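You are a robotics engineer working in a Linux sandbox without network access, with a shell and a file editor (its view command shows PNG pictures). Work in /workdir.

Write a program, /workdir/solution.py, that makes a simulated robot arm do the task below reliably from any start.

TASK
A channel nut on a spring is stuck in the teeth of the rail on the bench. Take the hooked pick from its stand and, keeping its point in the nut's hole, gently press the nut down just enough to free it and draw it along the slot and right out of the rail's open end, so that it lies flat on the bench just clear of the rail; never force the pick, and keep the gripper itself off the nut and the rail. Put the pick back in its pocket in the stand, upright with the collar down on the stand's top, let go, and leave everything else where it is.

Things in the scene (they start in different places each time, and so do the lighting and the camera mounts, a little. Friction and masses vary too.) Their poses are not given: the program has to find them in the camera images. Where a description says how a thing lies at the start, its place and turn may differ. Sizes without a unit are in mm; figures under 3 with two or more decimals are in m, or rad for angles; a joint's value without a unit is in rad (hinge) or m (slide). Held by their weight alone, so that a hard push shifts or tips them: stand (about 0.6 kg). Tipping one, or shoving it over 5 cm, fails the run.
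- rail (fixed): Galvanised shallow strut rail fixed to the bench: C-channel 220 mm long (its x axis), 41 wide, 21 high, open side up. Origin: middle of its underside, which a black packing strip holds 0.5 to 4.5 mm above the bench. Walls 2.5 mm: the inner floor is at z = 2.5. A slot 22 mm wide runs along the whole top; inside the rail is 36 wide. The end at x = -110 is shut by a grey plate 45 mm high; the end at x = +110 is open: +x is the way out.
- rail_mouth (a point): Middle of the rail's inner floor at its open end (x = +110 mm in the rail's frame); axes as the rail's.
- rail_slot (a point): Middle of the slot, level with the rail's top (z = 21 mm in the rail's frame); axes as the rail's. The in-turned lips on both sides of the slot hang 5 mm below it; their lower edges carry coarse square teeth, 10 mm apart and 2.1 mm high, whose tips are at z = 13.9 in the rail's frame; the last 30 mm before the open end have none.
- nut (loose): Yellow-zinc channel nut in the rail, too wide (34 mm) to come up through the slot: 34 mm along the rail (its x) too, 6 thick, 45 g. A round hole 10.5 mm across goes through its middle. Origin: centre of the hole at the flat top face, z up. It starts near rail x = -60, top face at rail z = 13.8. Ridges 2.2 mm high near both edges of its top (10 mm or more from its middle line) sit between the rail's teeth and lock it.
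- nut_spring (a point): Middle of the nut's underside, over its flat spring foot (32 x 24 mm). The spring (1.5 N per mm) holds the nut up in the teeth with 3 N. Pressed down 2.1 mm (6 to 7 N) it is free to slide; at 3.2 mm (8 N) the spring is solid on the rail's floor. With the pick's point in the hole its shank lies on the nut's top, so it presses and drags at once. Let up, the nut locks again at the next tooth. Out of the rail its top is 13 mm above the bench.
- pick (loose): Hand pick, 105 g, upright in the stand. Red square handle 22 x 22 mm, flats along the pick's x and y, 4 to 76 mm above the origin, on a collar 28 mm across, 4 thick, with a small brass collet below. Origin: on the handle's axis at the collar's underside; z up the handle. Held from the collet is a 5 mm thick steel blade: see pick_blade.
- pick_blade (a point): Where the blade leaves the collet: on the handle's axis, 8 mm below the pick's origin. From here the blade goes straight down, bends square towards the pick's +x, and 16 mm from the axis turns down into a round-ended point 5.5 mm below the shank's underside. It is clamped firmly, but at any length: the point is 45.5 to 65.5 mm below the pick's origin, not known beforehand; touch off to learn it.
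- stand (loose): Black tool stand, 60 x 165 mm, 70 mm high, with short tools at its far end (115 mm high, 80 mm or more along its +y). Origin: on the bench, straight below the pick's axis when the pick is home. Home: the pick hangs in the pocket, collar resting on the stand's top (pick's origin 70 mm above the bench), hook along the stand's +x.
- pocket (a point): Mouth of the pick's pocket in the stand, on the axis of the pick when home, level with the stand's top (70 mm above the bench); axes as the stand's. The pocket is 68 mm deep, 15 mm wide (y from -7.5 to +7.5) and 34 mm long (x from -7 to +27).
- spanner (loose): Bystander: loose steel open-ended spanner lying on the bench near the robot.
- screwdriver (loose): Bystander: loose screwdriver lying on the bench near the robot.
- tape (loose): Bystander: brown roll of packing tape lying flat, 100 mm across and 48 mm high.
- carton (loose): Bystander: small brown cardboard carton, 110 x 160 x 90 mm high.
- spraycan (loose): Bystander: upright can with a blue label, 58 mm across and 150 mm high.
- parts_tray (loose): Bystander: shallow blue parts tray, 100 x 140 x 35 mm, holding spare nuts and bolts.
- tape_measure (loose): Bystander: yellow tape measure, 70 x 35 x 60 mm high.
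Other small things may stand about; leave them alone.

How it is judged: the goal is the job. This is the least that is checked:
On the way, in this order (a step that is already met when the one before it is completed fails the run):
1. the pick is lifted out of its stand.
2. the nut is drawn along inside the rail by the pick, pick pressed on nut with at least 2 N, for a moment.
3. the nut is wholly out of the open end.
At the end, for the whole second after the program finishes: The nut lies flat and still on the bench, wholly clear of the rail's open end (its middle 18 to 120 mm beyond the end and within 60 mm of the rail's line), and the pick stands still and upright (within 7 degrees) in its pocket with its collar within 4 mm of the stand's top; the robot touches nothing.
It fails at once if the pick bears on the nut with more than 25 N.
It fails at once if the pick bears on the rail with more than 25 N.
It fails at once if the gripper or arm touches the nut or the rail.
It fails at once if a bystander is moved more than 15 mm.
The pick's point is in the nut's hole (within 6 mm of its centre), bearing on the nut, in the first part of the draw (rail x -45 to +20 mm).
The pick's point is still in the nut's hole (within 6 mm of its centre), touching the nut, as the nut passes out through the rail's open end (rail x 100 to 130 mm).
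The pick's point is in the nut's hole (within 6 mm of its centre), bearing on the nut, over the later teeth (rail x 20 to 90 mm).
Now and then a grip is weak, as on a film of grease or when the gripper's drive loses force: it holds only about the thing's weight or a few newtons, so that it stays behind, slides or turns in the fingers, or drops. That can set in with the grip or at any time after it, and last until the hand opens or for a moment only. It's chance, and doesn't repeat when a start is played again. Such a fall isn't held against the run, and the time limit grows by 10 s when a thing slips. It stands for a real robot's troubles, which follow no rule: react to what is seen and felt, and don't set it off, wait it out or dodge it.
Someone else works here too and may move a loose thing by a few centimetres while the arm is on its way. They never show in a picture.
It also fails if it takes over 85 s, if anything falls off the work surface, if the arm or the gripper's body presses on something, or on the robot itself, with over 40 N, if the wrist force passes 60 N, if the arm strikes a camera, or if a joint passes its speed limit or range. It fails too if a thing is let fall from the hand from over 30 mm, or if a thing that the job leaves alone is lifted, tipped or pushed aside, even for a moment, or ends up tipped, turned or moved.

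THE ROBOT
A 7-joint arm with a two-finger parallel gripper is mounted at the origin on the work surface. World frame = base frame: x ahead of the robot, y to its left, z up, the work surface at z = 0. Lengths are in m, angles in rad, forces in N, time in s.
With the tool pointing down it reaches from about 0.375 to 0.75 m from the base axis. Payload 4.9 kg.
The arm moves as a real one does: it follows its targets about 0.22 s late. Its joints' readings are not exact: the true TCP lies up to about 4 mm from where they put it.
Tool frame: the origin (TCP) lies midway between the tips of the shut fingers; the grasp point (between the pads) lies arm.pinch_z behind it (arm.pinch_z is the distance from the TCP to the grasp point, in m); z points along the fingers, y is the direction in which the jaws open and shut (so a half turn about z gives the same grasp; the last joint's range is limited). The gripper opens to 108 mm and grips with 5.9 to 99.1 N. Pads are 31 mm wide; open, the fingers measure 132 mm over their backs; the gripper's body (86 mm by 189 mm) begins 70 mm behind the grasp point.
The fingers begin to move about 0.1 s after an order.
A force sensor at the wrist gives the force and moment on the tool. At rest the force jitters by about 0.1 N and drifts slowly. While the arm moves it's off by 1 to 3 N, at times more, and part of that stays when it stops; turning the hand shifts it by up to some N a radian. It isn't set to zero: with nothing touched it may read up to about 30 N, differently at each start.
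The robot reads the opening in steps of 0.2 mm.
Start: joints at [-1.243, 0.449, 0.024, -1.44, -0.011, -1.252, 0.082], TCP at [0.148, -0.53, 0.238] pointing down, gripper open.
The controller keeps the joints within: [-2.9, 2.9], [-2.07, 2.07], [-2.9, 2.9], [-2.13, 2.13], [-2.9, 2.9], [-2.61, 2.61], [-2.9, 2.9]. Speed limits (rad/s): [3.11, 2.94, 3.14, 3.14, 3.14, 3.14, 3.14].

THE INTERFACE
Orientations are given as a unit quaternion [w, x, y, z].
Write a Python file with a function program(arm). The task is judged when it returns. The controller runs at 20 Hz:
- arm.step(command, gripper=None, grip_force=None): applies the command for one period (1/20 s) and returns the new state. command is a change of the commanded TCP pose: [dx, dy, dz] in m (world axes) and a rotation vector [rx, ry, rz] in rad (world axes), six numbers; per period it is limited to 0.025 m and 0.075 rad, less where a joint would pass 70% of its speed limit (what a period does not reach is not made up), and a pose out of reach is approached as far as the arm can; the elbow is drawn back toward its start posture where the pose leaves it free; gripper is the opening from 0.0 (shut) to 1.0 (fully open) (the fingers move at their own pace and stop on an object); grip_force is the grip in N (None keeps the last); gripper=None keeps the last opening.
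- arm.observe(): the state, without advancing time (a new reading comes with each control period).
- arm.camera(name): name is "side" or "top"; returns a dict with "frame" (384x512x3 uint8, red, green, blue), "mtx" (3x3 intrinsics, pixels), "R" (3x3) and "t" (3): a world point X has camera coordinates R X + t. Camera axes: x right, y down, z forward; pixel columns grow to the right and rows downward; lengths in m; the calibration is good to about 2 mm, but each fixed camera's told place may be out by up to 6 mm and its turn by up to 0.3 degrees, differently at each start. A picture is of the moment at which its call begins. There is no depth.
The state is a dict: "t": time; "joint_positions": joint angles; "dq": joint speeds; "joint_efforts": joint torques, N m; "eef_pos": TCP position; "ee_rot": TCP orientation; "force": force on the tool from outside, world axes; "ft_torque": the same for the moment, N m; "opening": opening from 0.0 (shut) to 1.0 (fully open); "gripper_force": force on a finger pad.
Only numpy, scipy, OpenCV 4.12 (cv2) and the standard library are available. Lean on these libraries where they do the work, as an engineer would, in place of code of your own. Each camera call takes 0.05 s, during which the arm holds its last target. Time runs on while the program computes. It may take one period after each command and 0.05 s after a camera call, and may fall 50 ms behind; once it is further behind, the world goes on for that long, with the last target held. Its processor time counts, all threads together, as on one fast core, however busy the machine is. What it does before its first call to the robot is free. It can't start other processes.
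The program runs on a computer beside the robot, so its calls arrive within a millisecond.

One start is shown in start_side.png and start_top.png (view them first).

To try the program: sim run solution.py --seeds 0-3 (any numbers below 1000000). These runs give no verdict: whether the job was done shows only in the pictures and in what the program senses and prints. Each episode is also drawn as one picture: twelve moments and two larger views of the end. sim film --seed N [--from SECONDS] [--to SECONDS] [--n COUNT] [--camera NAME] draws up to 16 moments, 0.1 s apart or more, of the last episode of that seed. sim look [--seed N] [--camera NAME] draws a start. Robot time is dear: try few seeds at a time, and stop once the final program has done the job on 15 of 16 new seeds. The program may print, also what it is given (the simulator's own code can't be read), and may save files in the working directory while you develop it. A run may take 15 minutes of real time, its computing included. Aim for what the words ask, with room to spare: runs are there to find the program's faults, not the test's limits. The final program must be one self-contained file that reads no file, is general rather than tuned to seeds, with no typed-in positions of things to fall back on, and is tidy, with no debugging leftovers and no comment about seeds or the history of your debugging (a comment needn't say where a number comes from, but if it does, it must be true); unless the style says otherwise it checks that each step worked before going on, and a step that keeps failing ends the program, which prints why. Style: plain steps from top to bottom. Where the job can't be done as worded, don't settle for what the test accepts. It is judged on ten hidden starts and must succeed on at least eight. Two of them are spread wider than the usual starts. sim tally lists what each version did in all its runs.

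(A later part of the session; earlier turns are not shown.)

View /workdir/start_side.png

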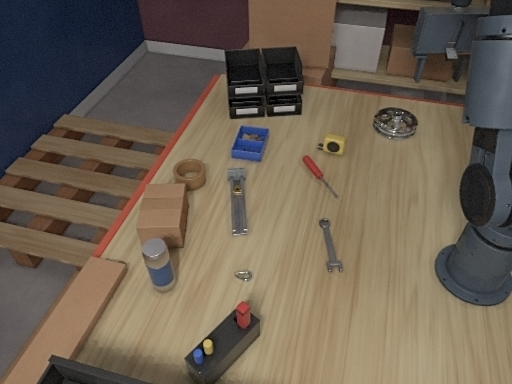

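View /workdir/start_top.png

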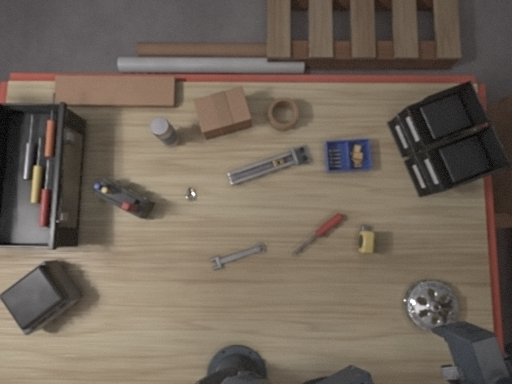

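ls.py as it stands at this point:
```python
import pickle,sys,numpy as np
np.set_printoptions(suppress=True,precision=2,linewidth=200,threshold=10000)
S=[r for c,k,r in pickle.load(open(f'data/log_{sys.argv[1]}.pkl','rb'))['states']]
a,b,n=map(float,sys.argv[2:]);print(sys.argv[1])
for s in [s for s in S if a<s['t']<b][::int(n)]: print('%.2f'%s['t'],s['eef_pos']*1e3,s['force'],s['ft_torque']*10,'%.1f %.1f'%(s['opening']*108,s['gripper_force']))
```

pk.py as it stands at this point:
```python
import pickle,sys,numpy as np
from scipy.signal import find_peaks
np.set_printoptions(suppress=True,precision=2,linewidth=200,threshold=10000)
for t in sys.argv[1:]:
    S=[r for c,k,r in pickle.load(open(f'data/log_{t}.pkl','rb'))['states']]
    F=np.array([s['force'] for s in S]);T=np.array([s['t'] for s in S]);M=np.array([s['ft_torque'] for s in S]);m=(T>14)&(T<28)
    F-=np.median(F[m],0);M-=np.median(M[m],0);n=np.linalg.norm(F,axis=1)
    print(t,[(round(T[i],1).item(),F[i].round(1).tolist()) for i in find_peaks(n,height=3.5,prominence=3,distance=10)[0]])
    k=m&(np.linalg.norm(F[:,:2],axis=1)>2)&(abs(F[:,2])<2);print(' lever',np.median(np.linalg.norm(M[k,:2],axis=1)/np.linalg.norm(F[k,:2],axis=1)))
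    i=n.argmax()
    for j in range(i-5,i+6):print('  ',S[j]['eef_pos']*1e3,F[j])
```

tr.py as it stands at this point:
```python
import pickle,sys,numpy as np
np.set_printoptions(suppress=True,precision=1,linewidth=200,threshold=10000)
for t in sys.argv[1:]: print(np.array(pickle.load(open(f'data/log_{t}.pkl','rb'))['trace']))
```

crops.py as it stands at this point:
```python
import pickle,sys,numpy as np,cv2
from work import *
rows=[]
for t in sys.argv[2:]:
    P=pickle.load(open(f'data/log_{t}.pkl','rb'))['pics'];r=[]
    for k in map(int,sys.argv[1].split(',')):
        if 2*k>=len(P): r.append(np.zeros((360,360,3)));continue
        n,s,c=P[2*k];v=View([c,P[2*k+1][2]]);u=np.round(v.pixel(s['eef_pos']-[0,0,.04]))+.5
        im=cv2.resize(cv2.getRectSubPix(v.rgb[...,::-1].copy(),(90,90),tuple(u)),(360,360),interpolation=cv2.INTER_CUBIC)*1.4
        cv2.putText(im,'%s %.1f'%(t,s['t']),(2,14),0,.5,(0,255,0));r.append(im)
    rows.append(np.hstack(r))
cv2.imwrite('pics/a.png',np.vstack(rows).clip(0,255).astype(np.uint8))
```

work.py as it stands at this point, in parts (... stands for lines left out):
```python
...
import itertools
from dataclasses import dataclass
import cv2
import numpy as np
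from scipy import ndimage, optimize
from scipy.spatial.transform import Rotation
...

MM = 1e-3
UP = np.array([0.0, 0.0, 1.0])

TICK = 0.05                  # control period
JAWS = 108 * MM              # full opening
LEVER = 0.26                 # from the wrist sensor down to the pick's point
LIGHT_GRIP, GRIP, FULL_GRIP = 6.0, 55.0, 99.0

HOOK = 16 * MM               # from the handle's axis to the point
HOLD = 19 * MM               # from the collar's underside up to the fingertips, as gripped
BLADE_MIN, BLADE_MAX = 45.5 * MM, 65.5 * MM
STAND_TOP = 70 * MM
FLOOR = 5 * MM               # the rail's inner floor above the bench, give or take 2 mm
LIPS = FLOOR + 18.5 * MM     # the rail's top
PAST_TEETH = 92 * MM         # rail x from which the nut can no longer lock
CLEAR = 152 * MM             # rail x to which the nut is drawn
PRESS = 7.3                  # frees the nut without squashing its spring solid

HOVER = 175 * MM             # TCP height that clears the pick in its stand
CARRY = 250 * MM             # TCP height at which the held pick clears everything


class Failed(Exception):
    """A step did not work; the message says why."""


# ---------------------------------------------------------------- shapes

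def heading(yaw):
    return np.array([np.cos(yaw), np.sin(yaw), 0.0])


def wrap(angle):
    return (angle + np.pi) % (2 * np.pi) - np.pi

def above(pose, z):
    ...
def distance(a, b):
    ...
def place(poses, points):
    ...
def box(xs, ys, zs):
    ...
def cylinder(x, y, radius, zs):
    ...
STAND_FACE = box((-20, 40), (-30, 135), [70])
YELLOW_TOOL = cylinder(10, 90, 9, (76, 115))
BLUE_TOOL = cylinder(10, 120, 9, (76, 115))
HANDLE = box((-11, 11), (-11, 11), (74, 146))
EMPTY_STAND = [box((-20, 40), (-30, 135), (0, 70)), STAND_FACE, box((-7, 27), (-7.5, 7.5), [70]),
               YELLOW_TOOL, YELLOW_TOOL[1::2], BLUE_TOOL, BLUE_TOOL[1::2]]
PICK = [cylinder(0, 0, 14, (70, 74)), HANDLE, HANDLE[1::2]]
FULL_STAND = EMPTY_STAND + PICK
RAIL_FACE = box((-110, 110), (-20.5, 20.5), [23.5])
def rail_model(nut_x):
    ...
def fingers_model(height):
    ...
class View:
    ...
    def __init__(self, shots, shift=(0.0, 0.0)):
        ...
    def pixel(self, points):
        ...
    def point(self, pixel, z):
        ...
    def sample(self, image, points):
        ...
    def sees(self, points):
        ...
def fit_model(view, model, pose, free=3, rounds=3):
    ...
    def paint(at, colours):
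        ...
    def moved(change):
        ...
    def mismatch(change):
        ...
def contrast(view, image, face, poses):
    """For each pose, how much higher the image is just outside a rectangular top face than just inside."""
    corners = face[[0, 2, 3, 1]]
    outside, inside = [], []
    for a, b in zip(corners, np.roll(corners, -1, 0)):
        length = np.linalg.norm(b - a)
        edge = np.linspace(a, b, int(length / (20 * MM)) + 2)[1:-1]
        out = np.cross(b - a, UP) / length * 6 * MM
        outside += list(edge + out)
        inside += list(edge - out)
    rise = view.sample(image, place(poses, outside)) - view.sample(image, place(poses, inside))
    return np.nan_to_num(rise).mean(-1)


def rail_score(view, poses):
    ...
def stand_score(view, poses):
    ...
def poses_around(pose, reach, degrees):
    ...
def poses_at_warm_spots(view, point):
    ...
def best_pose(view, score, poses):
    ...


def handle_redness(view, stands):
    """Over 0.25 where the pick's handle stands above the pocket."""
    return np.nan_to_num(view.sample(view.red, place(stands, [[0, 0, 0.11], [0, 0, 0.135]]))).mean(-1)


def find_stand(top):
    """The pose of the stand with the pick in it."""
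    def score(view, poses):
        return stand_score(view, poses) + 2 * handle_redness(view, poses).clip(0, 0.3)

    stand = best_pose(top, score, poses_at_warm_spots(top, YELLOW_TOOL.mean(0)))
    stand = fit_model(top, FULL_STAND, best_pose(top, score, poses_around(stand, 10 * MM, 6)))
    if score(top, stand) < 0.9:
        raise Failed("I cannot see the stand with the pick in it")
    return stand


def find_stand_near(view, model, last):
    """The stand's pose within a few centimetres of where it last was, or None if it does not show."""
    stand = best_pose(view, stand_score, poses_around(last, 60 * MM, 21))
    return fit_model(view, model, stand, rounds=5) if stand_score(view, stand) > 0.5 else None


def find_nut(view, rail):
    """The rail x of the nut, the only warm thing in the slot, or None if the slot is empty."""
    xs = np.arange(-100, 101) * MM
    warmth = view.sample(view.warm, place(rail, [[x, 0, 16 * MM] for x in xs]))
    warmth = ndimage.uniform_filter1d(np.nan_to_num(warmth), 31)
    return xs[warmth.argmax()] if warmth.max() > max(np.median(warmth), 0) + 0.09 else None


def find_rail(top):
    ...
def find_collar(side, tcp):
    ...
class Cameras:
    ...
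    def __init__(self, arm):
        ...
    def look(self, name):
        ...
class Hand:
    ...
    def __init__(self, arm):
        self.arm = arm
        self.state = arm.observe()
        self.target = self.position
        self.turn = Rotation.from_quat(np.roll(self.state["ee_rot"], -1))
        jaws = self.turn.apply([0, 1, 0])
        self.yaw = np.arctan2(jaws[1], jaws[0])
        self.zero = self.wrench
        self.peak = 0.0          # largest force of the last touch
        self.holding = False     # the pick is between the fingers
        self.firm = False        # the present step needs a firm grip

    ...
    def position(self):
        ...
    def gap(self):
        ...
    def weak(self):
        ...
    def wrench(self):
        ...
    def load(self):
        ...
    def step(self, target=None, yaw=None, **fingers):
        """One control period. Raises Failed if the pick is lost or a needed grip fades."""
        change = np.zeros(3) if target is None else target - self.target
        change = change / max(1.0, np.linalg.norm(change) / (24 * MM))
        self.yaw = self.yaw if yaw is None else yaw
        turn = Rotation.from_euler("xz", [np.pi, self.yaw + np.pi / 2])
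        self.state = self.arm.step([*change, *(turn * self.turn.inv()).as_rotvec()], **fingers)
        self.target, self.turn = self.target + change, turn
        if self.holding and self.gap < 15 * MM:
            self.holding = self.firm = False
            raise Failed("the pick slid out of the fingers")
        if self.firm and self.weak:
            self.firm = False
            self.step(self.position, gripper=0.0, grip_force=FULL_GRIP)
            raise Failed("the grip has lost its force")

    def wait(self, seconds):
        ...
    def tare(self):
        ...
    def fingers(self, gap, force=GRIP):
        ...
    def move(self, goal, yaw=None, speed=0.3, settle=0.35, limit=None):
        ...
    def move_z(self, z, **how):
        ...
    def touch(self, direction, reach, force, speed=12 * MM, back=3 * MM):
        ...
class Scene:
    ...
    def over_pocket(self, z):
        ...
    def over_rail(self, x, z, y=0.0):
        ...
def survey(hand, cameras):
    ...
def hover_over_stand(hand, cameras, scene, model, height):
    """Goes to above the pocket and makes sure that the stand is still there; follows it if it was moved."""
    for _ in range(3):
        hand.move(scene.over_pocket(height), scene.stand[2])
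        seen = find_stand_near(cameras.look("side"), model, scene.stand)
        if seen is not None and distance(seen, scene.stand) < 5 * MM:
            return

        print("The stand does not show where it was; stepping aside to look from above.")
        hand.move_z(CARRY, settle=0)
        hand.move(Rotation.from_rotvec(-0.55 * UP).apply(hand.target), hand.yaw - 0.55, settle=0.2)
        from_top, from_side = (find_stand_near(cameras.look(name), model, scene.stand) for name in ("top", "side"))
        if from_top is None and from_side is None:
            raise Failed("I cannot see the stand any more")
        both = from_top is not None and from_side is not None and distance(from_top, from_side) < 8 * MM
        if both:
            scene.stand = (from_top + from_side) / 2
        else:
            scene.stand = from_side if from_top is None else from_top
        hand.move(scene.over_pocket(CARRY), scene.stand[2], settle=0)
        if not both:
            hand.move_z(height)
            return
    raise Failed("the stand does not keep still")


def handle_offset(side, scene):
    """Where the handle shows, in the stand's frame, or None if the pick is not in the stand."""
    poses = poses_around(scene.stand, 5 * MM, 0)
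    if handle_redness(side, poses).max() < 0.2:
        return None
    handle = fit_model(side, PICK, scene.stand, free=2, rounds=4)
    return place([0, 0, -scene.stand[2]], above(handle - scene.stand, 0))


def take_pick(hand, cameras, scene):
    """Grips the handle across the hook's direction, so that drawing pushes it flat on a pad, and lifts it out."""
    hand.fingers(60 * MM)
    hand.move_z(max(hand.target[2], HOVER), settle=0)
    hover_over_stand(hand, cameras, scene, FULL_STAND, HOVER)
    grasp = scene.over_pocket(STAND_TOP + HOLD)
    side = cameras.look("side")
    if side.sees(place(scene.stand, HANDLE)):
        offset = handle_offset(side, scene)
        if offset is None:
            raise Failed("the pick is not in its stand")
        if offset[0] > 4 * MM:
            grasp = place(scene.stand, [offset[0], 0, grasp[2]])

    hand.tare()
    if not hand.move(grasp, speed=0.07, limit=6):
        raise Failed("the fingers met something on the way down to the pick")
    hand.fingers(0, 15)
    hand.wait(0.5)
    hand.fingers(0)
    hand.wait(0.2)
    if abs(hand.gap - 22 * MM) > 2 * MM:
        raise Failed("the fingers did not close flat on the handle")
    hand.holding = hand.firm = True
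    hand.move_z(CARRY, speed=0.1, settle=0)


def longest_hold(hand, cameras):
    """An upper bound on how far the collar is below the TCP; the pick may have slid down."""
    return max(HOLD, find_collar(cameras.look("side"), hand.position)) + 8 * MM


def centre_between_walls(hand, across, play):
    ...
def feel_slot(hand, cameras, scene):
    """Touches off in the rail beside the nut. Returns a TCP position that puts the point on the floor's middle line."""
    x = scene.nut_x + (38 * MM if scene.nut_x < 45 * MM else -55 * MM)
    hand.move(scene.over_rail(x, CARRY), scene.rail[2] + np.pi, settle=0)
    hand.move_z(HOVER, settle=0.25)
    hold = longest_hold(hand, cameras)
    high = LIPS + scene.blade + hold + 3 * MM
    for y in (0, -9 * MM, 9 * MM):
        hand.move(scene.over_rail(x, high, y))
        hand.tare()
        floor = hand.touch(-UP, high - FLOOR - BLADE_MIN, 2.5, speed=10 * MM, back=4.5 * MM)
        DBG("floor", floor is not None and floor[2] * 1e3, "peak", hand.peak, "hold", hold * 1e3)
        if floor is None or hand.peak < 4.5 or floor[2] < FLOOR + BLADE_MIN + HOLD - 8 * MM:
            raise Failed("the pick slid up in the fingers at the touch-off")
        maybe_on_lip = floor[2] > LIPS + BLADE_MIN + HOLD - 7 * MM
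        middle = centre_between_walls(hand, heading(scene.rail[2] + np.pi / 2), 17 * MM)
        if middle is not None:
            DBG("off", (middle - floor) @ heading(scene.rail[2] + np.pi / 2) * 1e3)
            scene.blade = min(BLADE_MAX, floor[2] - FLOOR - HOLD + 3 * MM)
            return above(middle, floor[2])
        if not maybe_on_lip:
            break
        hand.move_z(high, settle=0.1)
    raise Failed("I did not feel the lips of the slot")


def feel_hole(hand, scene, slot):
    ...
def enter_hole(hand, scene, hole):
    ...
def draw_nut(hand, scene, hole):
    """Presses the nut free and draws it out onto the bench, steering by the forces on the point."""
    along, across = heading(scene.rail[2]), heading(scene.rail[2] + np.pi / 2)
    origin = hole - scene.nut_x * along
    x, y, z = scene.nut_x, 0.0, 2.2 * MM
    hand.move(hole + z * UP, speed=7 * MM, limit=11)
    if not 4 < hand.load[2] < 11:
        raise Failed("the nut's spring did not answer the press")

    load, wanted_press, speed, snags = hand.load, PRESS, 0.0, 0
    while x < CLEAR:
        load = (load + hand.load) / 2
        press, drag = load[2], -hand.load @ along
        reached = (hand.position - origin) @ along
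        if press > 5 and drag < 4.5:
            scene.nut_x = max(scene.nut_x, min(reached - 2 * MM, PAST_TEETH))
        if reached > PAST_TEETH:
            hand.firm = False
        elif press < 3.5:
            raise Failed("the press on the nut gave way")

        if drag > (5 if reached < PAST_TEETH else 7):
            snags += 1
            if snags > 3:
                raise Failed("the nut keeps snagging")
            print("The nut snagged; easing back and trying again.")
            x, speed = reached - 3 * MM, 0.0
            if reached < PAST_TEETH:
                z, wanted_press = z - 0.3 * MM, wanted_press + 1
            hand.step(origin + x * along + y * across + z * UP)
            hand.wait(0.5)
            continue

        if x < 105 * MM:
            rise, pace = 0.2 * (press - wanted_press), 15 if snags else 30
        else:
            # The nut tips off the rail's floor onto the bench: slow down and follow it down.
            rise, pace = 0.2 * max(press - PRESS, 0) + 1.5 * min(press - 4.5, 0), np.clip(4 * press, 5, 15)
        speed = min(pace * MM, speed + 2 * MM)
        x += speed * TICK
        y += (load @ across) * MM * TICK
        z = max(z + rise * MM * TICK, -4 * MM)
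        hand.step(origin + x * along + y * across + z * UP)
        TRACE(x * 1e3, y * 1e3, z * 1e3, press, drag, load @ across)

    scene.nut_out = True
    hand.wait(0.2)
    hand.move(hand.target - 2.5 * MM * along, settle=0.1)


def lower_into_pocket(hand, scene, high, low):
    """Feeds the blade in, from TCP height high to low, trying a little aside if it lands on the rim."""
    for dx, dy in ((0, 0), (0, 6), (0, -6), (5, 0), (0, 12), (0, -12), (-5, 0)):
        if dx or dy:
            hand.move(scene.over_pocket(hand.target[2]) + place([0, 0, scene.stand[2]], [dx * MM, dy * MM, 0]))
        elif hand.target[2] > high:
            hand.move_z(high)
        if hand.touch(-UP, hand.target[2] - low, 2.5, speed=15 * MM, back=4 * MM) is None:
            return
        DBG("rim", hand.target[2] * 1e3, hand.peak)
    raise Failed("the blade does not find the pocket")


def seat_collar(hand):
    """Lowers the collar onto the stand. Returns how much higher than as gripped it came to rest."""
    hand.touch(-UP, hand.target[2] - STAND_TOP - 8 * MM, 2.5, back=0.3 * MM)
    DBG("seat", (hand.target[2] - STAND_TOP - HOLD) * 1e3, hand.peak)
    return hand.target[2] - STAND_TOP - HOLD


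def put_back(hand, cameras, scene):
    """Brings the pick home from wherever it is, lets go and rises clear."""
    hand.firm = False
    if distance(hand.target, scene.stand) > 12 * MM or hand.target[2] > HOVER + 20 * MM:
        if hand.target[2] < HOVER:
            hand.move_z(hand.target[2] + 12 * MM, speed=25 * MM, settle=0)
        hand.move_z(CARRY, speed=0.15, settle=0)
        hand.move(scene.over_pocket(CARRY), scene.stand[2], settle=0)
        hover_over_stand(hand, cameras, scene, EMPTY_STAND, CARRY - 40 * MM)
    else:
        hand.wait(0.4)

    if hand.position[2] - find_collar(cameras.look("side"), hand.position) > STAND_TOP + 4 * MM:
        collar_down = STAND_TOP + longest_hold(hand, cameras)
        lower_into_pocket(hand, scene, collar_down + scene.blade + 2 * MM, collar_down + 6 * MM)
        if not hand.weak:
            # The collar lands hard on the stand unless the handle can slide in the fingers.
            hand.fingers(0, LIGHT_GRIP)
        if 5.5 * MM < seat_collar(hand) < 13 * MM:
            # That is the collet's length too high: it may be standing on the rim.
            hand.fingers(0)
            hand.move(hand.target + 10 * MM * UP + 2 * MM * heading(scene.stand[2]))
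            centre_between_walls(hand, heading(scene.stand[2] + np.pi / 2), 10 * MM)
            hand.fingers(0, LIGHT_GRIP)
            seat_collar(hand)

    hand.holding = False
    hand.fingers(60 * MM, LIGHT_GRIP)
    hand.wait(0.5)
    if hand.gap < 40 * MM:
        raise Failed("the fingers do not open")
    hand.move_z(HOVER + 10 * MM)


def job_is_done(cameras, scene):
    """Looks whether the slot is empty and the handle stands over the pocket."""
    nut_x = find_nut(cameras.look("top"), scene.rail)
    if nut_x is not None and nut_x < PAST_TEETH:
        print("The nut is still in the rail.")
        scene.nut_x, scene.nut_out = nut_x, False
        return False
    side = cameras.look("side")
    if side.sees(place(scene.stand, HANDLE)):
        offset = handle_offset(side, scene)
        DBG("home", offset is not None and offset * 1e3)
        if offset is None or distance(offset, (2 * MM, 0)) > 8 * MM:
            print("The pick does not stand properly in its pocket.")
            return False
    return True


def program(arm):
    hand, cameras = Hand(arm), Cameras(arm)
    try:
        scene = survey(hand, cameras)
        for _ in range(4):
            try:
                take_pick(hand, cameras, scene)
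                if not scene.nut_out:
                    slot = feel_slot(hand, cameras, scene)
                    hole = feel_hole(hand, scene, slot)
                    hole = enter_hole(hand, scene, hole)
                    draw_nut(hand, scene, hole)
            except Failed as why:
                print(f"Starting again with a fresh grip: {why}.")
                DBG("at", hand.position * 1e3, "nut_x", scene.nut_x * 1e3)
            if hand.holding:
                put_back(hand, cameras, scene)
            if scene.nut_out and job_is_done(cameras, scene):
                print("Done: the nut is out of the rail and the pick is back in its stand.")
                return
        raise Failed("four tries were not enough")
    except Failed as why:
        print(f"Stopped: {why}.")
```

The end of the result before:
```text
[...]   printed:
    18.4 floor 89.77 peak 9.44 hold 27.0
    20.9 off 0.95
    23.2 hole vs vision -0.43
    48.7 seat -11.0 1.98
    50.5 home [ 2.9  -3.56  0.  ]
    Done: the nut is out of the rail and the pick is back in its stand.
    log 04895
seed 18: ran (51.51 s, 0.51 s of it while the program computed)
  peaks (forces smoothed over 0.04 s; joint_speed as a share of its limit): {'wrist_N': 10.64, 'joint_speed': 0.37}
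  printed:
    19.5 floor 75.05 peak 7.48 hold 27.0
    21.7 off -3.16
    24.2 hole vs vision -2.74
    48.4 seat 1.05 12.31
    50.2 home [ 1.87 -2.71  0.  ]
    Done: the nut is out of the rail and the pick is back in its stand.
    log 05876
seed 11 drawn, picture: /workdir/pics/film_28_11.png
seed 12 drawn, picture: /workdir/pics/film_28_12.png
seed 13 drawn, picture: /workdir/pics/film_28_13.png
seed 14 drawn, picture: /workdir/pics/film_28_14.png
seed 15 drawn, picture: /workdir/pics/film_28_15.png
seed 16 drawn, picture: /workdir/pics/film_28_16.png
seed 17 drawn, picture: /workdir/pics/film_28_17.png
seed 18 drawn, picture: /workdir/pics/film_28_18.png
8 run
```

```bash
cd /workdir; python3 ls.py 04895 45.3 49.3 3; python3 ls.py 05012 11 13 2; python3 tr.py 04895 | awk 'NR%3==0'; python3 pk.py 04895 07812 | grep '^0'
cat > ends.py <<'E'
import pickle,sys,numpy as np,cv2
from work import *
r=[]
for t in sys.argv[1:]:
    P=pickle.load(open(f'data/log_{t}.pkl','rb'))['pics']
    top=View([P[0][2]]);rail,_=find_rail(top)
    last={n:(s,c) for n,s,c in P}
    for n,X,w in(('top',place(rail,[.12,0,0]),50),('side',above(last['side'][0]['eef_pos'],.09),70)):
        v=View([last[n][1]]);u=np.round(v.pixel(X))+.5
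        im=cv2.resize(cv2.getRectSubPix(v.rgb[...,::-1].copy(),(w,w),tuple(u)),(280,280),interpolation=cv2.INTER_CUBIC)*1.4
        cv2.putText(im,t,(2,14),0,.5,(0,255,0));r.append(im)
while len(r)%4:r.append(r[0]*0)
cv2.imwrite('pics/a.png',np.vstack([np.hstack(r[i:i+4]) for i in range(0,len(r),4)]).clip(0,255).astype(np.uint8))
E
python3 ends.py 04344 06894 05012 07812 05250 03876 04895 05876
```

View /workdir/pics/a.png

```text
04895
45.33 [619.84 195.93 117.17] [ 7.52  0.88 -3.41] [0.29 3.61 1.1 ] 21.8 55.0
45.48 [619.84 195.93 114.92] [ 7.75  0.61 -3.56] [0.29 3.83 1.07] 21.8 55.0
45.63 [619.84 195.93 112.67] [ 7.62  0.88 -3.33] [0.32 3.7  1.1 ] 21.8 55.0
45.78 [619.84 195.93 110.42] [ 7.6   0.44 -2.96] [0.27 3.62 1.01] 21.8 55.0
45.93 [619.84 195.93 108.17] [ 7.2   0.56 -2.96] [0.33 3.67 0.94] 21.8 55.0
46.08 [619.84 195.93 105.92] [ 7.55  0.82 -2.43] [0.33 3.75 0.98] 21.8 55.0
46.23 [619.77 195.91 104.16] [ 7.32  0.57 -2.65] [0.27 3.65 1.03] 21.8 55.0
46.38 [619.81 195.92 103.67] [ 7.71  0.78 -3.15] [0.26 3.72 1.05] 22.1 6.0
46.53 [619.96 195.96 103.25] [ 7.35  0.81 -2.62] [0.29 3.61 1.11] 22.1 6.0
46.68 [619.97 195.95 101.9 ] [ 7.13  0.49 -1.67] [0.36 3.83 1.02] 22.1 6.0
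46.83 [619.96 195.94 100.08] [ 7.52  0.88 -1.88] [0.27 3.14 1.12] 22.1 6.0
46.98 [619.95 195.93  98.26] [ 7.68  0.42 -1.98] [0.37 2.74 0.97] 22.1 6.0
47.13 [619.92 195.93  96.46] [ 7.83  1.14 -1.87] [0.33 2.43 1.01] 22.1 6.0
47.28 [619.88 195.93  94.65] [ 7.71  0.77 -1.96] [0.33 2.52 0.9 ] 22.1 6.0
47.43 [619.86 195.93  92.84] [ 7.71  1.06 -1.36] [0.3  2.45 0.97] 22.1 6.0
47.58 [619.85 195.93  91.03] [ 7.74  0.75 -1.75] [0.4  2.55 1.04] 22.1 6.0
47.73 [619.84 195.93  89.23] [ 7.6   0.36 -1.84] [0.35 2.56 0.92] 22.1 6.0
47.88 [619.84 195.93  87.43] [ 7.65  0.4  -1.57] [0.38 2.52 0.95] 22.1 6.0
48.03 [619.84 195.93  85.63] [ 7.75  0.67 -1.7 ] [0.34 2.61 1.15] 22.1 6.0
48.18 [619.83 195.93  83.83] [ 7.98  0.91 -1.05] [0.34 2.64 1.  ] 22.1 6.0
48.33 [619.83 195.93  82.03] [ 7.33  1.05 -1.66] [0.31 2.56 1.07] 22.1 6.0
48.48 [619.82 195.93  80.23] [ 7.39  0.78 -1.64] [0.24 2.61 1.01] 22.1 6.0
48.63 [619.78 195.91  78.95] [ 7.81  0.78 -1.67] [0.31 2.7  0.95] 22.1 6.0
48.78 [619.79 195.92  78.62] [ 7.57  0.65 -1.62] [0.33 3.12 0.94] 22.1 6.0
48.93 [619.69 195.93  78.46] [ 7.45  0.48 -2.03] [0.39 3.64 1.06] 36.5 0.0
49.08 [619.66 195.89  78.39] [ 7.38  0.74 -2.04] [0.33 3.68 0.94] 55.6 0.0
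49.23 [619.6  195.85  78.34] [ 7.38  0.43 -2.05] [0.36 3.68 1.11] 59.8 0.0
05012
11.05 [448.51 349.16 224.55] [-1.45 13.93  2.18] [-0.37  0.52 -2.25] 21.8 55.0
11.15 [448.53 349.03 234.03] [-0.21 12.4   1.77] [-0.34  0.55 -2.32] 21.8 55.0
11.25 [448.6  348.85 241.34] [-0.09 12.51  3.14] [-0.36  0.56 -2.26] 21.8 55.0
11.35 [448.64 348.68 246.12] [-0.51 12.58  2.85] [-0.26  0.55 -2.24] 21.8 55.0
11.45 [449.22 347.3  248.38] [-0.69 13.58  2.84] [ 0.4   0.99 -2.31] 22.1 11.9
11.55 [450.61 344.59 249.03] [-0.65 11.94  2.17] [-0.86  0.33 -2.35] 21.6 99.0
11.65 [450.16 345.53 249.55] [-0.98 12.22  1.25] [-0.31  0.51 -2.38] 21.6 99.0
11.75 [449.55 346.85 250.16] [-0.94 12.62  2.24] [-0.32  0.57 -2.33] 21.6 99.0
11.85 [449.17 348.09 249.33] [-0.42 12.92  2.71] [-0.38  0.77 -2.34] 21.6 99.0
11.95 [449.   348.9  243.48] [ 0.37 11.49  3.36] [-0.47  0.49 -2.29] 21.6 99.0
12.05 [448.53 349.04 233.25] [-0.92 11.21  2.03] [-0.17  0.58 -2.24] 21.6 99.0
12.15 [448.45 348.48 222.56] [-0.93 12.72  1.53] [-0.47  0.7  -2.39] 21.6 99.0
12.25 [448.41 348.14 215.44] [-1.06 12.35  1.44] [-0.44  0.62 -2.32] 21.6 99.0
12.35 [448.52 348.38 212.55] [-0.87 12.79  1.83] [-0.42  0.49 -2.34] 21.6 99.0
12.45 [448.67 348.55 211.64] [-0.93 12.68  2.4 ] [-0.34  0.51 -2.24] 21.6 99.0
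12.93 [448.62 348.55 210.51] [-0.72 12.58  2.82] [-0.45  0.56 -2.35] 21.6 99.0
 [ 26.6 -63.4   0.1   2.2   6.4  -1.    0.8]
 [ 26.8 -61.9   0.2   2.1   6.7  -0.9   0.6]
 [ 26.9 -59.5   0.3   2.1   7.2   0.8   0.1]
 [ 27.1 -56.2   0.3   2.2   9.1   1.4   0.1]
 [ 27.2 -52.    0.3   2.2   8.2   1.6  -0.1]
 [ 27.4 -47.5   0.3   2.2   7.6   1.5  -0. ]
 [ 27.5 -43.    0.3   2.3   7.8   1.4   0. ]
 [ 27.6 -38.5   0.3   2.3   8.    1.4   0. ]
 [ 27.8 -34.    0.3   2.3   7.7   1.4   0. ]
 [ 27.9 -29.5   0.3   2.3   7.7   1.4   0. ]
 [ 28.1 -25.    0.3   2.3   7.2   1.4   0. ]
 [ 28.2 -20.5   0.3   2.3   6.9   1.4  -0. ]
 [ 28.4 -16.    0.3   2.3   7.    1.3   0. ]
 [ 28.6 -11.5   0.3   2.3   7.4   1.3   0. ]
 [ 28.7  -7.    0.3   2.3   6.9   1.4   0. ]
 [ 28.9  -2.5   0.3   2.3   7.2   1.3   0. ]
 [ 29.    2.    0.3   2.3   8.    1.3   0. ]
 [ 29.1   6.5   0.3   2.3   8.    1.4   0. ]
 [ 29.3  11.    0.3   2.3   7.5   1.3   0. ]
 [ 29.4  15.5   0.3   2.3   7.8   1.3   0. ]
 [ 29.6  20.    0.3   2.4   7.9   1.3   0. ]
 [ 29.8  24.5   0.3   2.4   7.7   1.3   0.1]
 [ 29.9  29.    0.3   2.4   7.6   1.3   0. ]
 [ 30.1  33.5   0.3   2.4   7.2   1.3   0. ]
 [ 30.2  38.    0.3   2.4   7.6   1.3   0. ]
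 [ 30.4  42.5   0.3   2.4   7.3   1.4   0. ]
 [ 30.5  47.    0.3   2.4   7.9   1.2   0. ]
 [ 30.6  51.5   0.3   2.4   7.7   1.3   0. ]
 [ 30.8  56.    0.3   2.4   7.6   1.3   0. ]
 [ 30.9  60.5   0.3   2.4   6.9   1.2   0. ]
 [ 31.1  65.    0.4   2.4   6.8   1.3   0. ]
 [ 31.2  69.5   0.4   2.4   6.7   1.3   0. ]
 [ 31.4  74.    0.4   2.4   7.    1.4  -0. ]
 [ 31.6  78.5   0.4   2.4   7.2   1.3   0. ]
 [ 31.7  83.    0.4   2.4   7.3   1.3   0. ]
 [ 31.9  87.5   0.4   2.4   7.4   1.3   0. ]
 [ 32.   92.    0.4   2.4   7.5   1.3   0. ]
 [ 32.1  96.5   0.4   2.4   7.7   1.2   0. ]
 [ 32.3 101.    0.4   2.4   7.4   1.4   0. ]
 [ 32.5 105.5   0.4   2.4   7.2   1.3   0. ]
 [ 32.6 107.8   0.4   2.4   7.6   1.1   0. ]
 [ 32.8 110.    0.4   2.4   7.    0.1   0. ]
 [ 32.9 112.3   0.4   2.4   5.6  -0.   -0.1]
 [ 33.  114.5   0.4   2.3   3.9   0.2  -0.1]
 [ 33.2 116.3   0.3   2.    2.6   0.3  -0. ]
 [ 33.4 117.4   0.4   1.4   1.6   0.3   0. ]
 [ 33.5 118.2   0.4   0.7   1.3   0.3   0.1]
 [ 33.6 119.    0.4  -0.1   0.9   0.2   0.1]
 [ 33.8 119.8   0.4  -0.8   1.5   0.3   0.2]
 [ 34.  121.3   0.4  -1.2   3.5   0.8   0.2]
 [ 34.1 123.5   0.4  -1.2   5.2   1.    0. ]
 [ 34.2 125.7   0.4  -1.2   5.8   1.2  -0.1]
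 [ 34.4 128.    0.4  -1.2   5.8   1.3  -0.1]
 [ 34.5 130.2   0.4  -1.2   6.3   1.4  -0. ]
 [ 34.7 132.5   0.4  -1.2   5.5   1.3  -0. ]
 [ 34.9 134.7   0.4  -1.2   5.2   1.4  -0. ]
 [ 35.  137.    0.4  -1.2   5.1   1.4   0. ]
 [ 35.1 139.2   0.4  -1.2   5.5   1.3   0.1]
 [ 35.3 141.5   0.4  -1.2   5.1   1.3   0.1]
 [ 35.5 143.7   0.4  -1.2   4.6   1.2   0. ]
 [ 35.6 146.    0.4  -1.2   4.6   1.3   0. ]
 [ 35.8 148.2   0.4  -1.3   4.4   1.3   0. ]
 [ 35.9 150.5   0.4  -1.3   4.3   1.2   0. ]
 [ 36.  152.7   0.4  -1.4   4.3   1.2  -0. ]]
04895 [(1.3, [-2.8, -1.9, 1.8]), (1.9, [3.8, -5.1, 2.8]), (2.7, [-3.1, 0.2, 3.6]), (3.9, [4.1, -0.2, 0.9]), (12.1, [3.7, -4.9, 0.6]), (18.1, [-0.7, 1.4, 9.3]), (27.0, [0.2, -1.9, 9.3]), (34.4, [-0.3, -1.2, 6.4]), (38.9, [-0.4, -0.6, 3.5])]
07812 [(1.8, [3.2, -2.6, 2.2]), (2.4, [-0.4, -1.1, 4.9]), (3.3, [1.4, -0.6, 5.2]), (19.3, [-0.9, 0.9, 8.0]), (28.5, [1.0, -1.5, 8.7]), (36.2, [0.5, -1.4, 6.2]), (40.2, [-2.7, -3.6, 1.1]), (48.2, [-2.5, -0.7, 13.0])]
```

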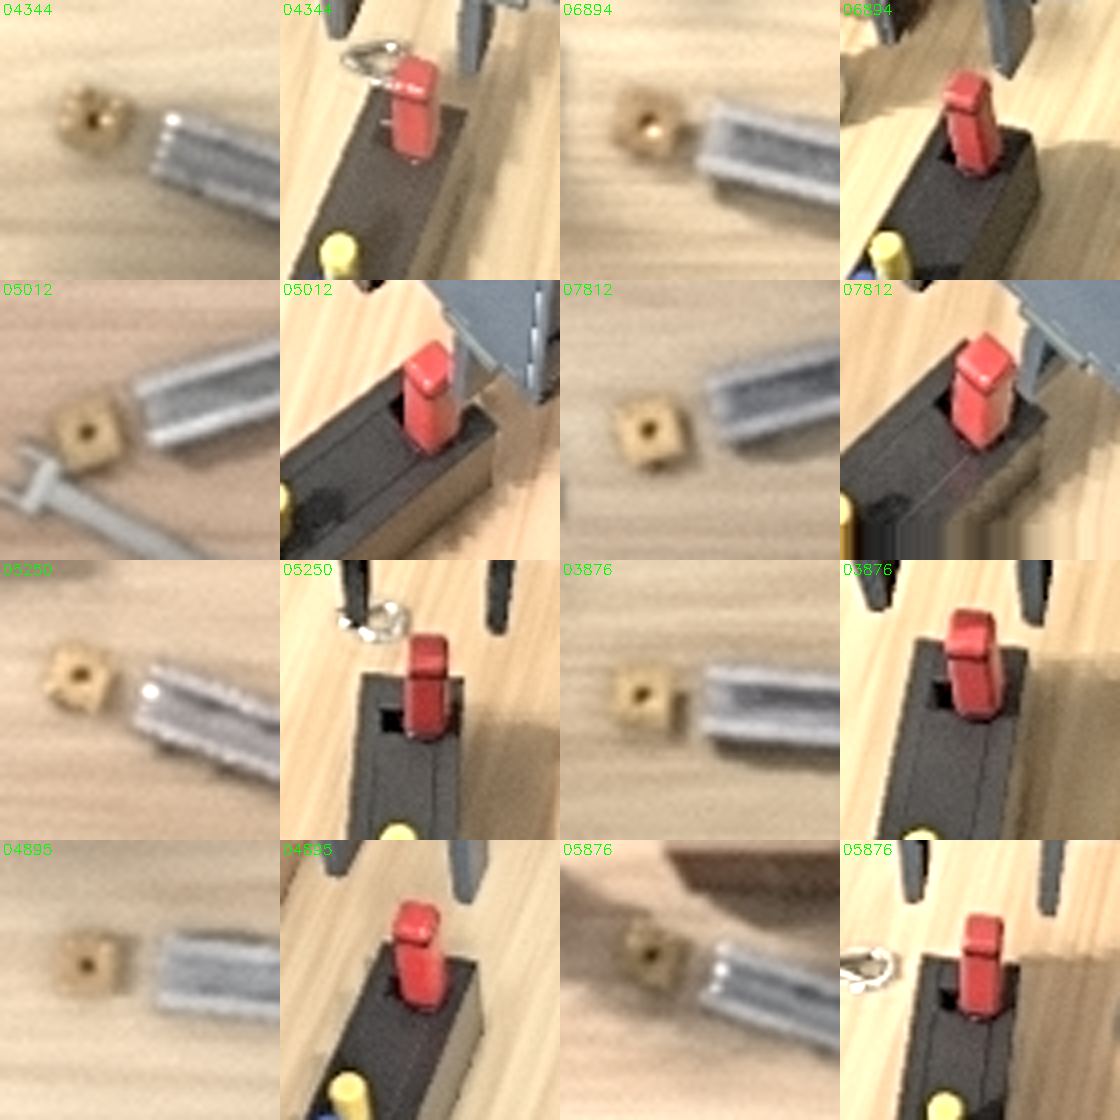

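```bash
cd /workdir; python3 - <<'E'
s=open('work.py').read()
def R(a,b):
    global s
    assert s.count(a)==1,(a,s.count(a)); s=s.replace(a,b)
def B(a,b,new):
    global s
    i=s.index(a);j=s.index(b,i) if b else len(s);s=s[:i]+new+s[j:]
R('LIGHT_GRIP, GRIP, FULL_GRIP = 6.0, 55.0, 99.0','GRIP, FULL_GRIP = 55.0, 99.0')
R('CLEAR = 152 * MM             # rail x to which the nut is drawn','CLEAR = 144 * MM             # rail x to which the point is drawn; the nut trails it by 3 mm')
R('''the message says why."""
''','''the message says why."""


class GripFaded(Failed):
    """The force on the finger pads fell away."""
''')
R('    return np.nan_to_num(rise).mean(-1)','    return np.nansum(rise, -1) / np.maximum(np.isfinite(rise).sum(-1), len(inside) / 2)')
B('def find_stand(top)','def find_nut','''def full_stand_score(view, poses):
    return stand_score(view, poses) + 2 * handle_redness(view, poses).clip(0, 0.4)


def find_stand(top):
    """The pose of the stand with the pick in it."""
    stand = best_pose(top, full_stand_score, poses_at_warm_spots(top, YELLOW_TOOL.mean(0)))
    stand = fit_model(top, FULL_STAND, best_pose(top, full_stand_score, poses_around(stand, 10 * MM, 6)))
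    if full_stand_score(top, stand) < 0.9:
        raise Failed("I cannot see the stand with the pick in it")
    return stand


def find_stand_near(view, model, last):
    """The stand's pose within a few centimetres of where it last was, or None if it does not show."""
    score = full_stand_score if model is FULL_STAND else stand_score
    stand = best_pose(view, score, poses_around(last, 60 * MM, 21))
    return fit_model(view, model, stand, rounds=5) if score(view, stand) > 0.5 else None


''')
R('''            self.firm = False
            self.step(self.position, gripper=0.0, grip_force=FULL_GRIP)
            raise Failed("the grip has lost its force")''','''            self.firm = False
            raise GripFaded("the grip has lost its force")''')
B('''        both = from_top is''','def handle_offset','''        both = from_top is not None and from_side is not None and distance(from_top, from_side) < 8 * MM
        if both:
            seen = (from_top + from_side) / 2
        else:
            seen = from_side if from_top is None else from_top
        moved = distance(seen, scene.stand) > 3 * MM
        if moved:
            scene.stand = seen
        hand.move(scene.over_pocket(CARRY), scene.stand[2], settle=0)
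        if not (moved and both):
            hand.move_z(height)
            return
    raise Failed("the stand does not keep still")


''')
B('def take_pick','def longest_hold','''def reach_for_pick(hand, cameras, scene):
    """Lowers the open fingers around the handle, with the jaws along the hook so that drawing loads a pad squarely."""
    hand.fingers(60 * MM)
    hand.move_z(max(hand.target[2], HOVER), settle=0)
    hover_over_stand(hand, cameras, scene, FULL_STAND, HOVER)
    grasp = scene.over_pocket(STAND_TOP + HOLD)
    side = cameras.look("side")
    if side.sees(place(scene.stand, HANDLE)):
        offset = handle_offset(side, scene)
        if offset is None:
            raise Failed("the pick is not in its stand, and I cannot take it up from anywhere else")
        if offset[0] > 5 * MM:
            grasp = place(scene.stand, [offset[0], 0, grasp[2]])
    hand.tare()
    if not hand.move(grasp, speed=0.07, limit=6):
        raise Failed("the fingers met something on the way down to the pick")


def grip_pick(hand):
    hand.fingers(0, 15)
    hand.wait(0.45)
    hand.fingers(0)
    hand.wait(0.2)
    if abs(hand.gap - 22 * MM) > 2 * MM:
        raise Failed("the fingers did not close flat on the handle")
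    hand.holding = hand.firm = True


def squeeze_harder(hand):
    """Halts and grips with full force. Returns whether that made the grip firm again."""
    hand.step(hand.position, gripper=0.0, grip_force=FULL_GRIP)
    hand.wait(0.2)
    hand.firm = not hand.weak
    return hand.firm


def carry(hand, goal, yaw):
    """Lifts the pick straight up, out of the pocket or the nut, and takes it to above goal."""
    height = CARRY if distance(hand.target, goal) > 60 * MM else HOVER
    hand.move_z(height, speed=0.1, settle=0)
    hand.move(above(goal, height), yaw, settle=0)


''')
R('''    hand.move(scene.over_rail(x, CARRY), scene.rail[2] + np.pi, settle=0)
''','''    carry(hand, scene.over_rail(x, 0), scene.rail[2] + np.pi)
''')
R('high = LIPS + scene.blade + hold + 3 * MM','high = LIPS + scene.blade + hold')
R('15 if snags else 30','15 if snags else 35')
R('2.5, speed=15 * MM, back=4 * MM','2.5, speed=20 * MM, back=4 * MM')
R('STAND_TOP - 8 * MM, 2.5, back=0.3 * MM','STAND_TOP - 8 * MM, 2.5, speed=7 * MM, back=0.3 * MM')
B('def put_back','def job_is_done','''def put_back(hand, cameras, scene):
    """Brings the pick home from wherever it is, and lets go."""
    hand.firm = False
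    if distance(hand.target, scene.stand) > 12 * MM or hand.target[2] > HOVER + 20 * MM:
        hand.move_z(CARRY, speed=0.11, settle=0)
        hand.move(scene.over_pocket(CARRY), scene.stand[2], settle=0)
        hover_over_stand(hand, cameras, scene, EMPTY_STAND, CARRY - 40 * MM)
    else:
        hand.wait(0.3)

    if hand.position[2] - find_collar(cameras.look("side"), hand.position) > STAND_TOP + 4 * MM:
        collar_down = STAND_TOP + longest_hold(hand, cameras)
        lower_into_pocket(hand, scene, collar_down + scene.blade, collar_down + 5 * MM)
        if 5.5 * MM < seat_collar(hand) < 13 * MM and not hand.weak:
            # That is about the collet's length too high: it may be standing on the rim.
            hand.move(hand.target + 10 * MM * UP + 2 * MM * heading(scene.stand[2]))
            centre_between_walls(hand, heading(scene.stand[2] + np.pi / 2), 10 * MM)
            seat_collar(hand)

    hand.holding = False
    hand.fingers(60 * MM)
    hand.wait(0.5)
    if hand.gap < 40 * MM:
        raise Failed("the fingers do not open")


''')
B('def program(arm)',None,'''def program(arm):
    hand, cameras = Hand(arm), Cameras(arm)
    try:
        scene = survey(hand, cameras)
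    except Failed as why:
        print(f"Stopped: {why}.")
        return

    regrip = False
    for _ in range(TRIES):
        try:
            try:
                if not hand.holding:
                    reach_for_pick(hand, cameras, scene)
                    grip_pick(hand)
                elif regrip and not scene.nut_out:
                    put_back(hand, cameras, scene)
                    hand.move_z(STAND_TOP + HOLD, speed=0.05, settle=0.1)
                    grip_pick(hand)
                if not scene.nut_out:
                    slot = feel_slot(hand, cameras, scene)
                    hole = feel_hole(hand, scene, slot)
                    hole = enter_hole(hand, scene, hole)
                    draw_nut(hand, scene, hole)
                put_back(hand, cameras, scene)
                hand.move_z(HOVER + 10 * MM)
                check_result(cameras, scene)
                print("Done: the nut is out of the rail and the pick is back in its stand.")
                return
            except GripFaded:
                squeeze_harder(hand)
                raise
        except Failed as why:
            pass
''')
# the squeeze is a reflex of the hand, which keeps program() flat
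B('def squeeze_harder','def carry(','')
R('''            raise GripFaded("the grip has lost its force")''','''            self.step(self.position, gripper=0.0, grip_force=FULL_GRIP)
            self.wait(0.2)
            raise GripFaded("the grip lost its force")''')
R('''One control period. Raises Failed if the pick is lost or a needed grip fades."""''','''One control period. Raises if the pick is lost, or, after halting and squeezing harder, if the grip fades."""''')
B('def job_is_done',None,'''def check_result(cameras, scene):
    """Looks whether the slot is empty and the handle stands over the pocket."""
    nut_x = find_nut(cameras.look("top"), scene.rail)
    if nut_x is not None and nut_x < PAST_TEETH:
        scene.nut_x, scene.nut_out = nut_x, False
        raise Failed("the nut is still in the rail")
    side = cameras.look("side")
    if side.sees(place(scene.stand, HANDLE)):
        offset = handle_offset(side, scene)
        DBG("home", offset is not None and offset * 1e3)
        if offset is None or distance(offset, (2 * MM, 0)) > 10 * MM:
            raise Failed("the pick does not stand properly in its pocket")


def program(arm):
    hand, cameras = Hand(arm), Cameras(arm)
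    try:
        scene = survey(hand, cameras)
    except Failed as why:
        print(f"Stopped: {why}.")
        return

    grip_in_doubt = False
    for tries_left in reversed(range(5)):
        try:
            if not hand.holding:
                reach_for_pick(hand, cameras, scene)
                grip_pick(hand)
            elif grip_in_doubt and not scene.nut_out:
                put_back(hand, cameras, scene)
                hand.move_z(STAND_TOP + HOLD, speed=0.05, settle=0.1)
                grip_pick(hand)

            if not scene.nut_out:
                slot = feel_slot(hand, cameras, scene)
                hole = feel_hole(hand, scene, slot)
                hole = enter_hole(hand, scene, hole)
                draw_nut(hand, scene, hole)

            put_back(hand, cameras, scene)
            hand.move_z(HOVER + 10 * MM)
            check_result(cameras, scene)
            print("Done: the nut is out of the rail and the pick is back in its stand.")
            return
        except Failed as why:
            print(f"{'Trying again' if tries_left else 'Stopped'} at {hand.state['t']:.0f} s: {why}.")
            DBG("at", hand.position * 1e3, "nut_x", scene.nut_x * 1e3)
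            grip_in_doubt = hand.weak or not isinstance(why, GripFaded)
''')
R('''    hand.holding = hand.firm = True
''','''    hand.holding = True
''')
R('''    x = scene.nut_x + (38''','''    hand.firm = True
    x = scene.nut_x + (38''')
B('def carry(','def longest_hold','')
R('''    carry(hand, scene.over_rail(x, 0), scene.rail[2] + np.pi)
''','''    height = CARRY if distance(hand.target, scene.over_rail(x, 0)) > 70 * MM else HOVER
    hand.move_z(height, speed=0.1, settle=0)
    hand.move(scene.over_rail(x, height), scene.rail[2] + np.pi, settle=0)
''')
open('work.py','w').write(s)
E
cat > t3.py <<'E'
import pickle
from work import *
np.set_printoptions(suppress=True,precision=1,linewidth=250)
for t in '04344 06894 05012 07812 05250 03876 04895 05876'.split():
    P=pickle.load(open(f'data/log_{t}.pkl','rb'))['pics']
    top=View([P[0][2],P[1][2]]);st=find_stand(top)
    e=[c for n,s,c in P if n=='side' and abs(s['eef_pos'][2]-.21)<.005][-2:]
    full=[P[2][2],P[3][2]];ref=find_stand_near(View(full),FULL_STAND,st);row=View(full).pixel(above(ref,.07))[1]
    o=[]
    for shots,m in((full,FULL_STAND),(e,EMPTY_STAND)):
        for extra in(200,20,5):
            v=View([dict(c,frame=c['frame'][:int(row+extra)]) for c in shots]);q=find_stand_near(v,m,st)
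            o.append(None if q is None else (q-ref)*[1e3,1e3,57.3])
    print(t,int(row),full_stand_score(top,st).round(2),*o)
    if t=='05012':
        l=[c for n,s,c in P if n=='top'][-1];u=top.pixel(place(find_rail(top)[0],[.15,0,0]))
        ims=[cv2.resize(cv2.getRectSubPix(c['frame'][...,::-1].copy(),(70,70),tuple(u)),(420,420),interpolation=cv2.INTER_CUBIC) for c in(P[0][2],l)]
        cv2.imwrite('pics/a.png',np.hstack(ims))
E
OMP_NUM_THREADS=1 python3 t3.py
```

View /workdir/pics/a.png

```text
04344 293 1.46 [0. 0. 0.] [ 0.1 -2.3  0.4] [ 0.4 -3.6  0.9] [-0.3  0.  -0.2] None None
06894 264 1.51 [0. 0. 0.] [0.1 0.1 0.2] [ 0.5 -0.3  0.1] [-0.7  0.9 -0.3] [-0.7  1.2 -0.4] [-0.2  0.6  0.7]
05012 349 1.34 [0. 0. 0.] [0.4 0.7 0.1] [ 0.  -0.8  1.4] [-0.   0.8 -0.2] [ 0.2  1.7 -0.7] [-0.1  0.4 -0.1]
07812 359 1.47 [0. 0. 0.] [ 0.  -0.5  0.4] [-0.4 -1.6  1.4] [ 0.3  1.  -0.1] [0.2 0.6 0.1] [-0.1 -0.2  0. ]
05250 303 1.26 [0. 0. 0.] [-0.1 -0.4 -0.1] [ 0.5 -2.1  3.9] [-0.4  0.2 -0.2] [-0.4 -0.  -0.1] [-0.3 -0.3  0.2]
03876 341 1.5 [0. 0. 0.] [ 0.7 -2.6  1.6] [ 0.5 -2.8  2.6] [ 0.   0.1 -0.1] [ 0.2 -1.1  0.3] [ 0.3 -1.4  0.7]
04895 269 1.32 [0. 0. 0.] [ 0.3 -3.1  0.1] [ 0.4 -3.5  2.8] [-0.   0.4  0. ] [-0.2 -0.8 -0.6] [-0.2 -0.6  0.3]
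05876 286 1.55 [0. 0. 0.] [ 0.2 -0.4  0.9] [ 1.2 -3.1  9.3] [-0.4  0.6 -0.2] [-0.5  1.   0.4] None
```

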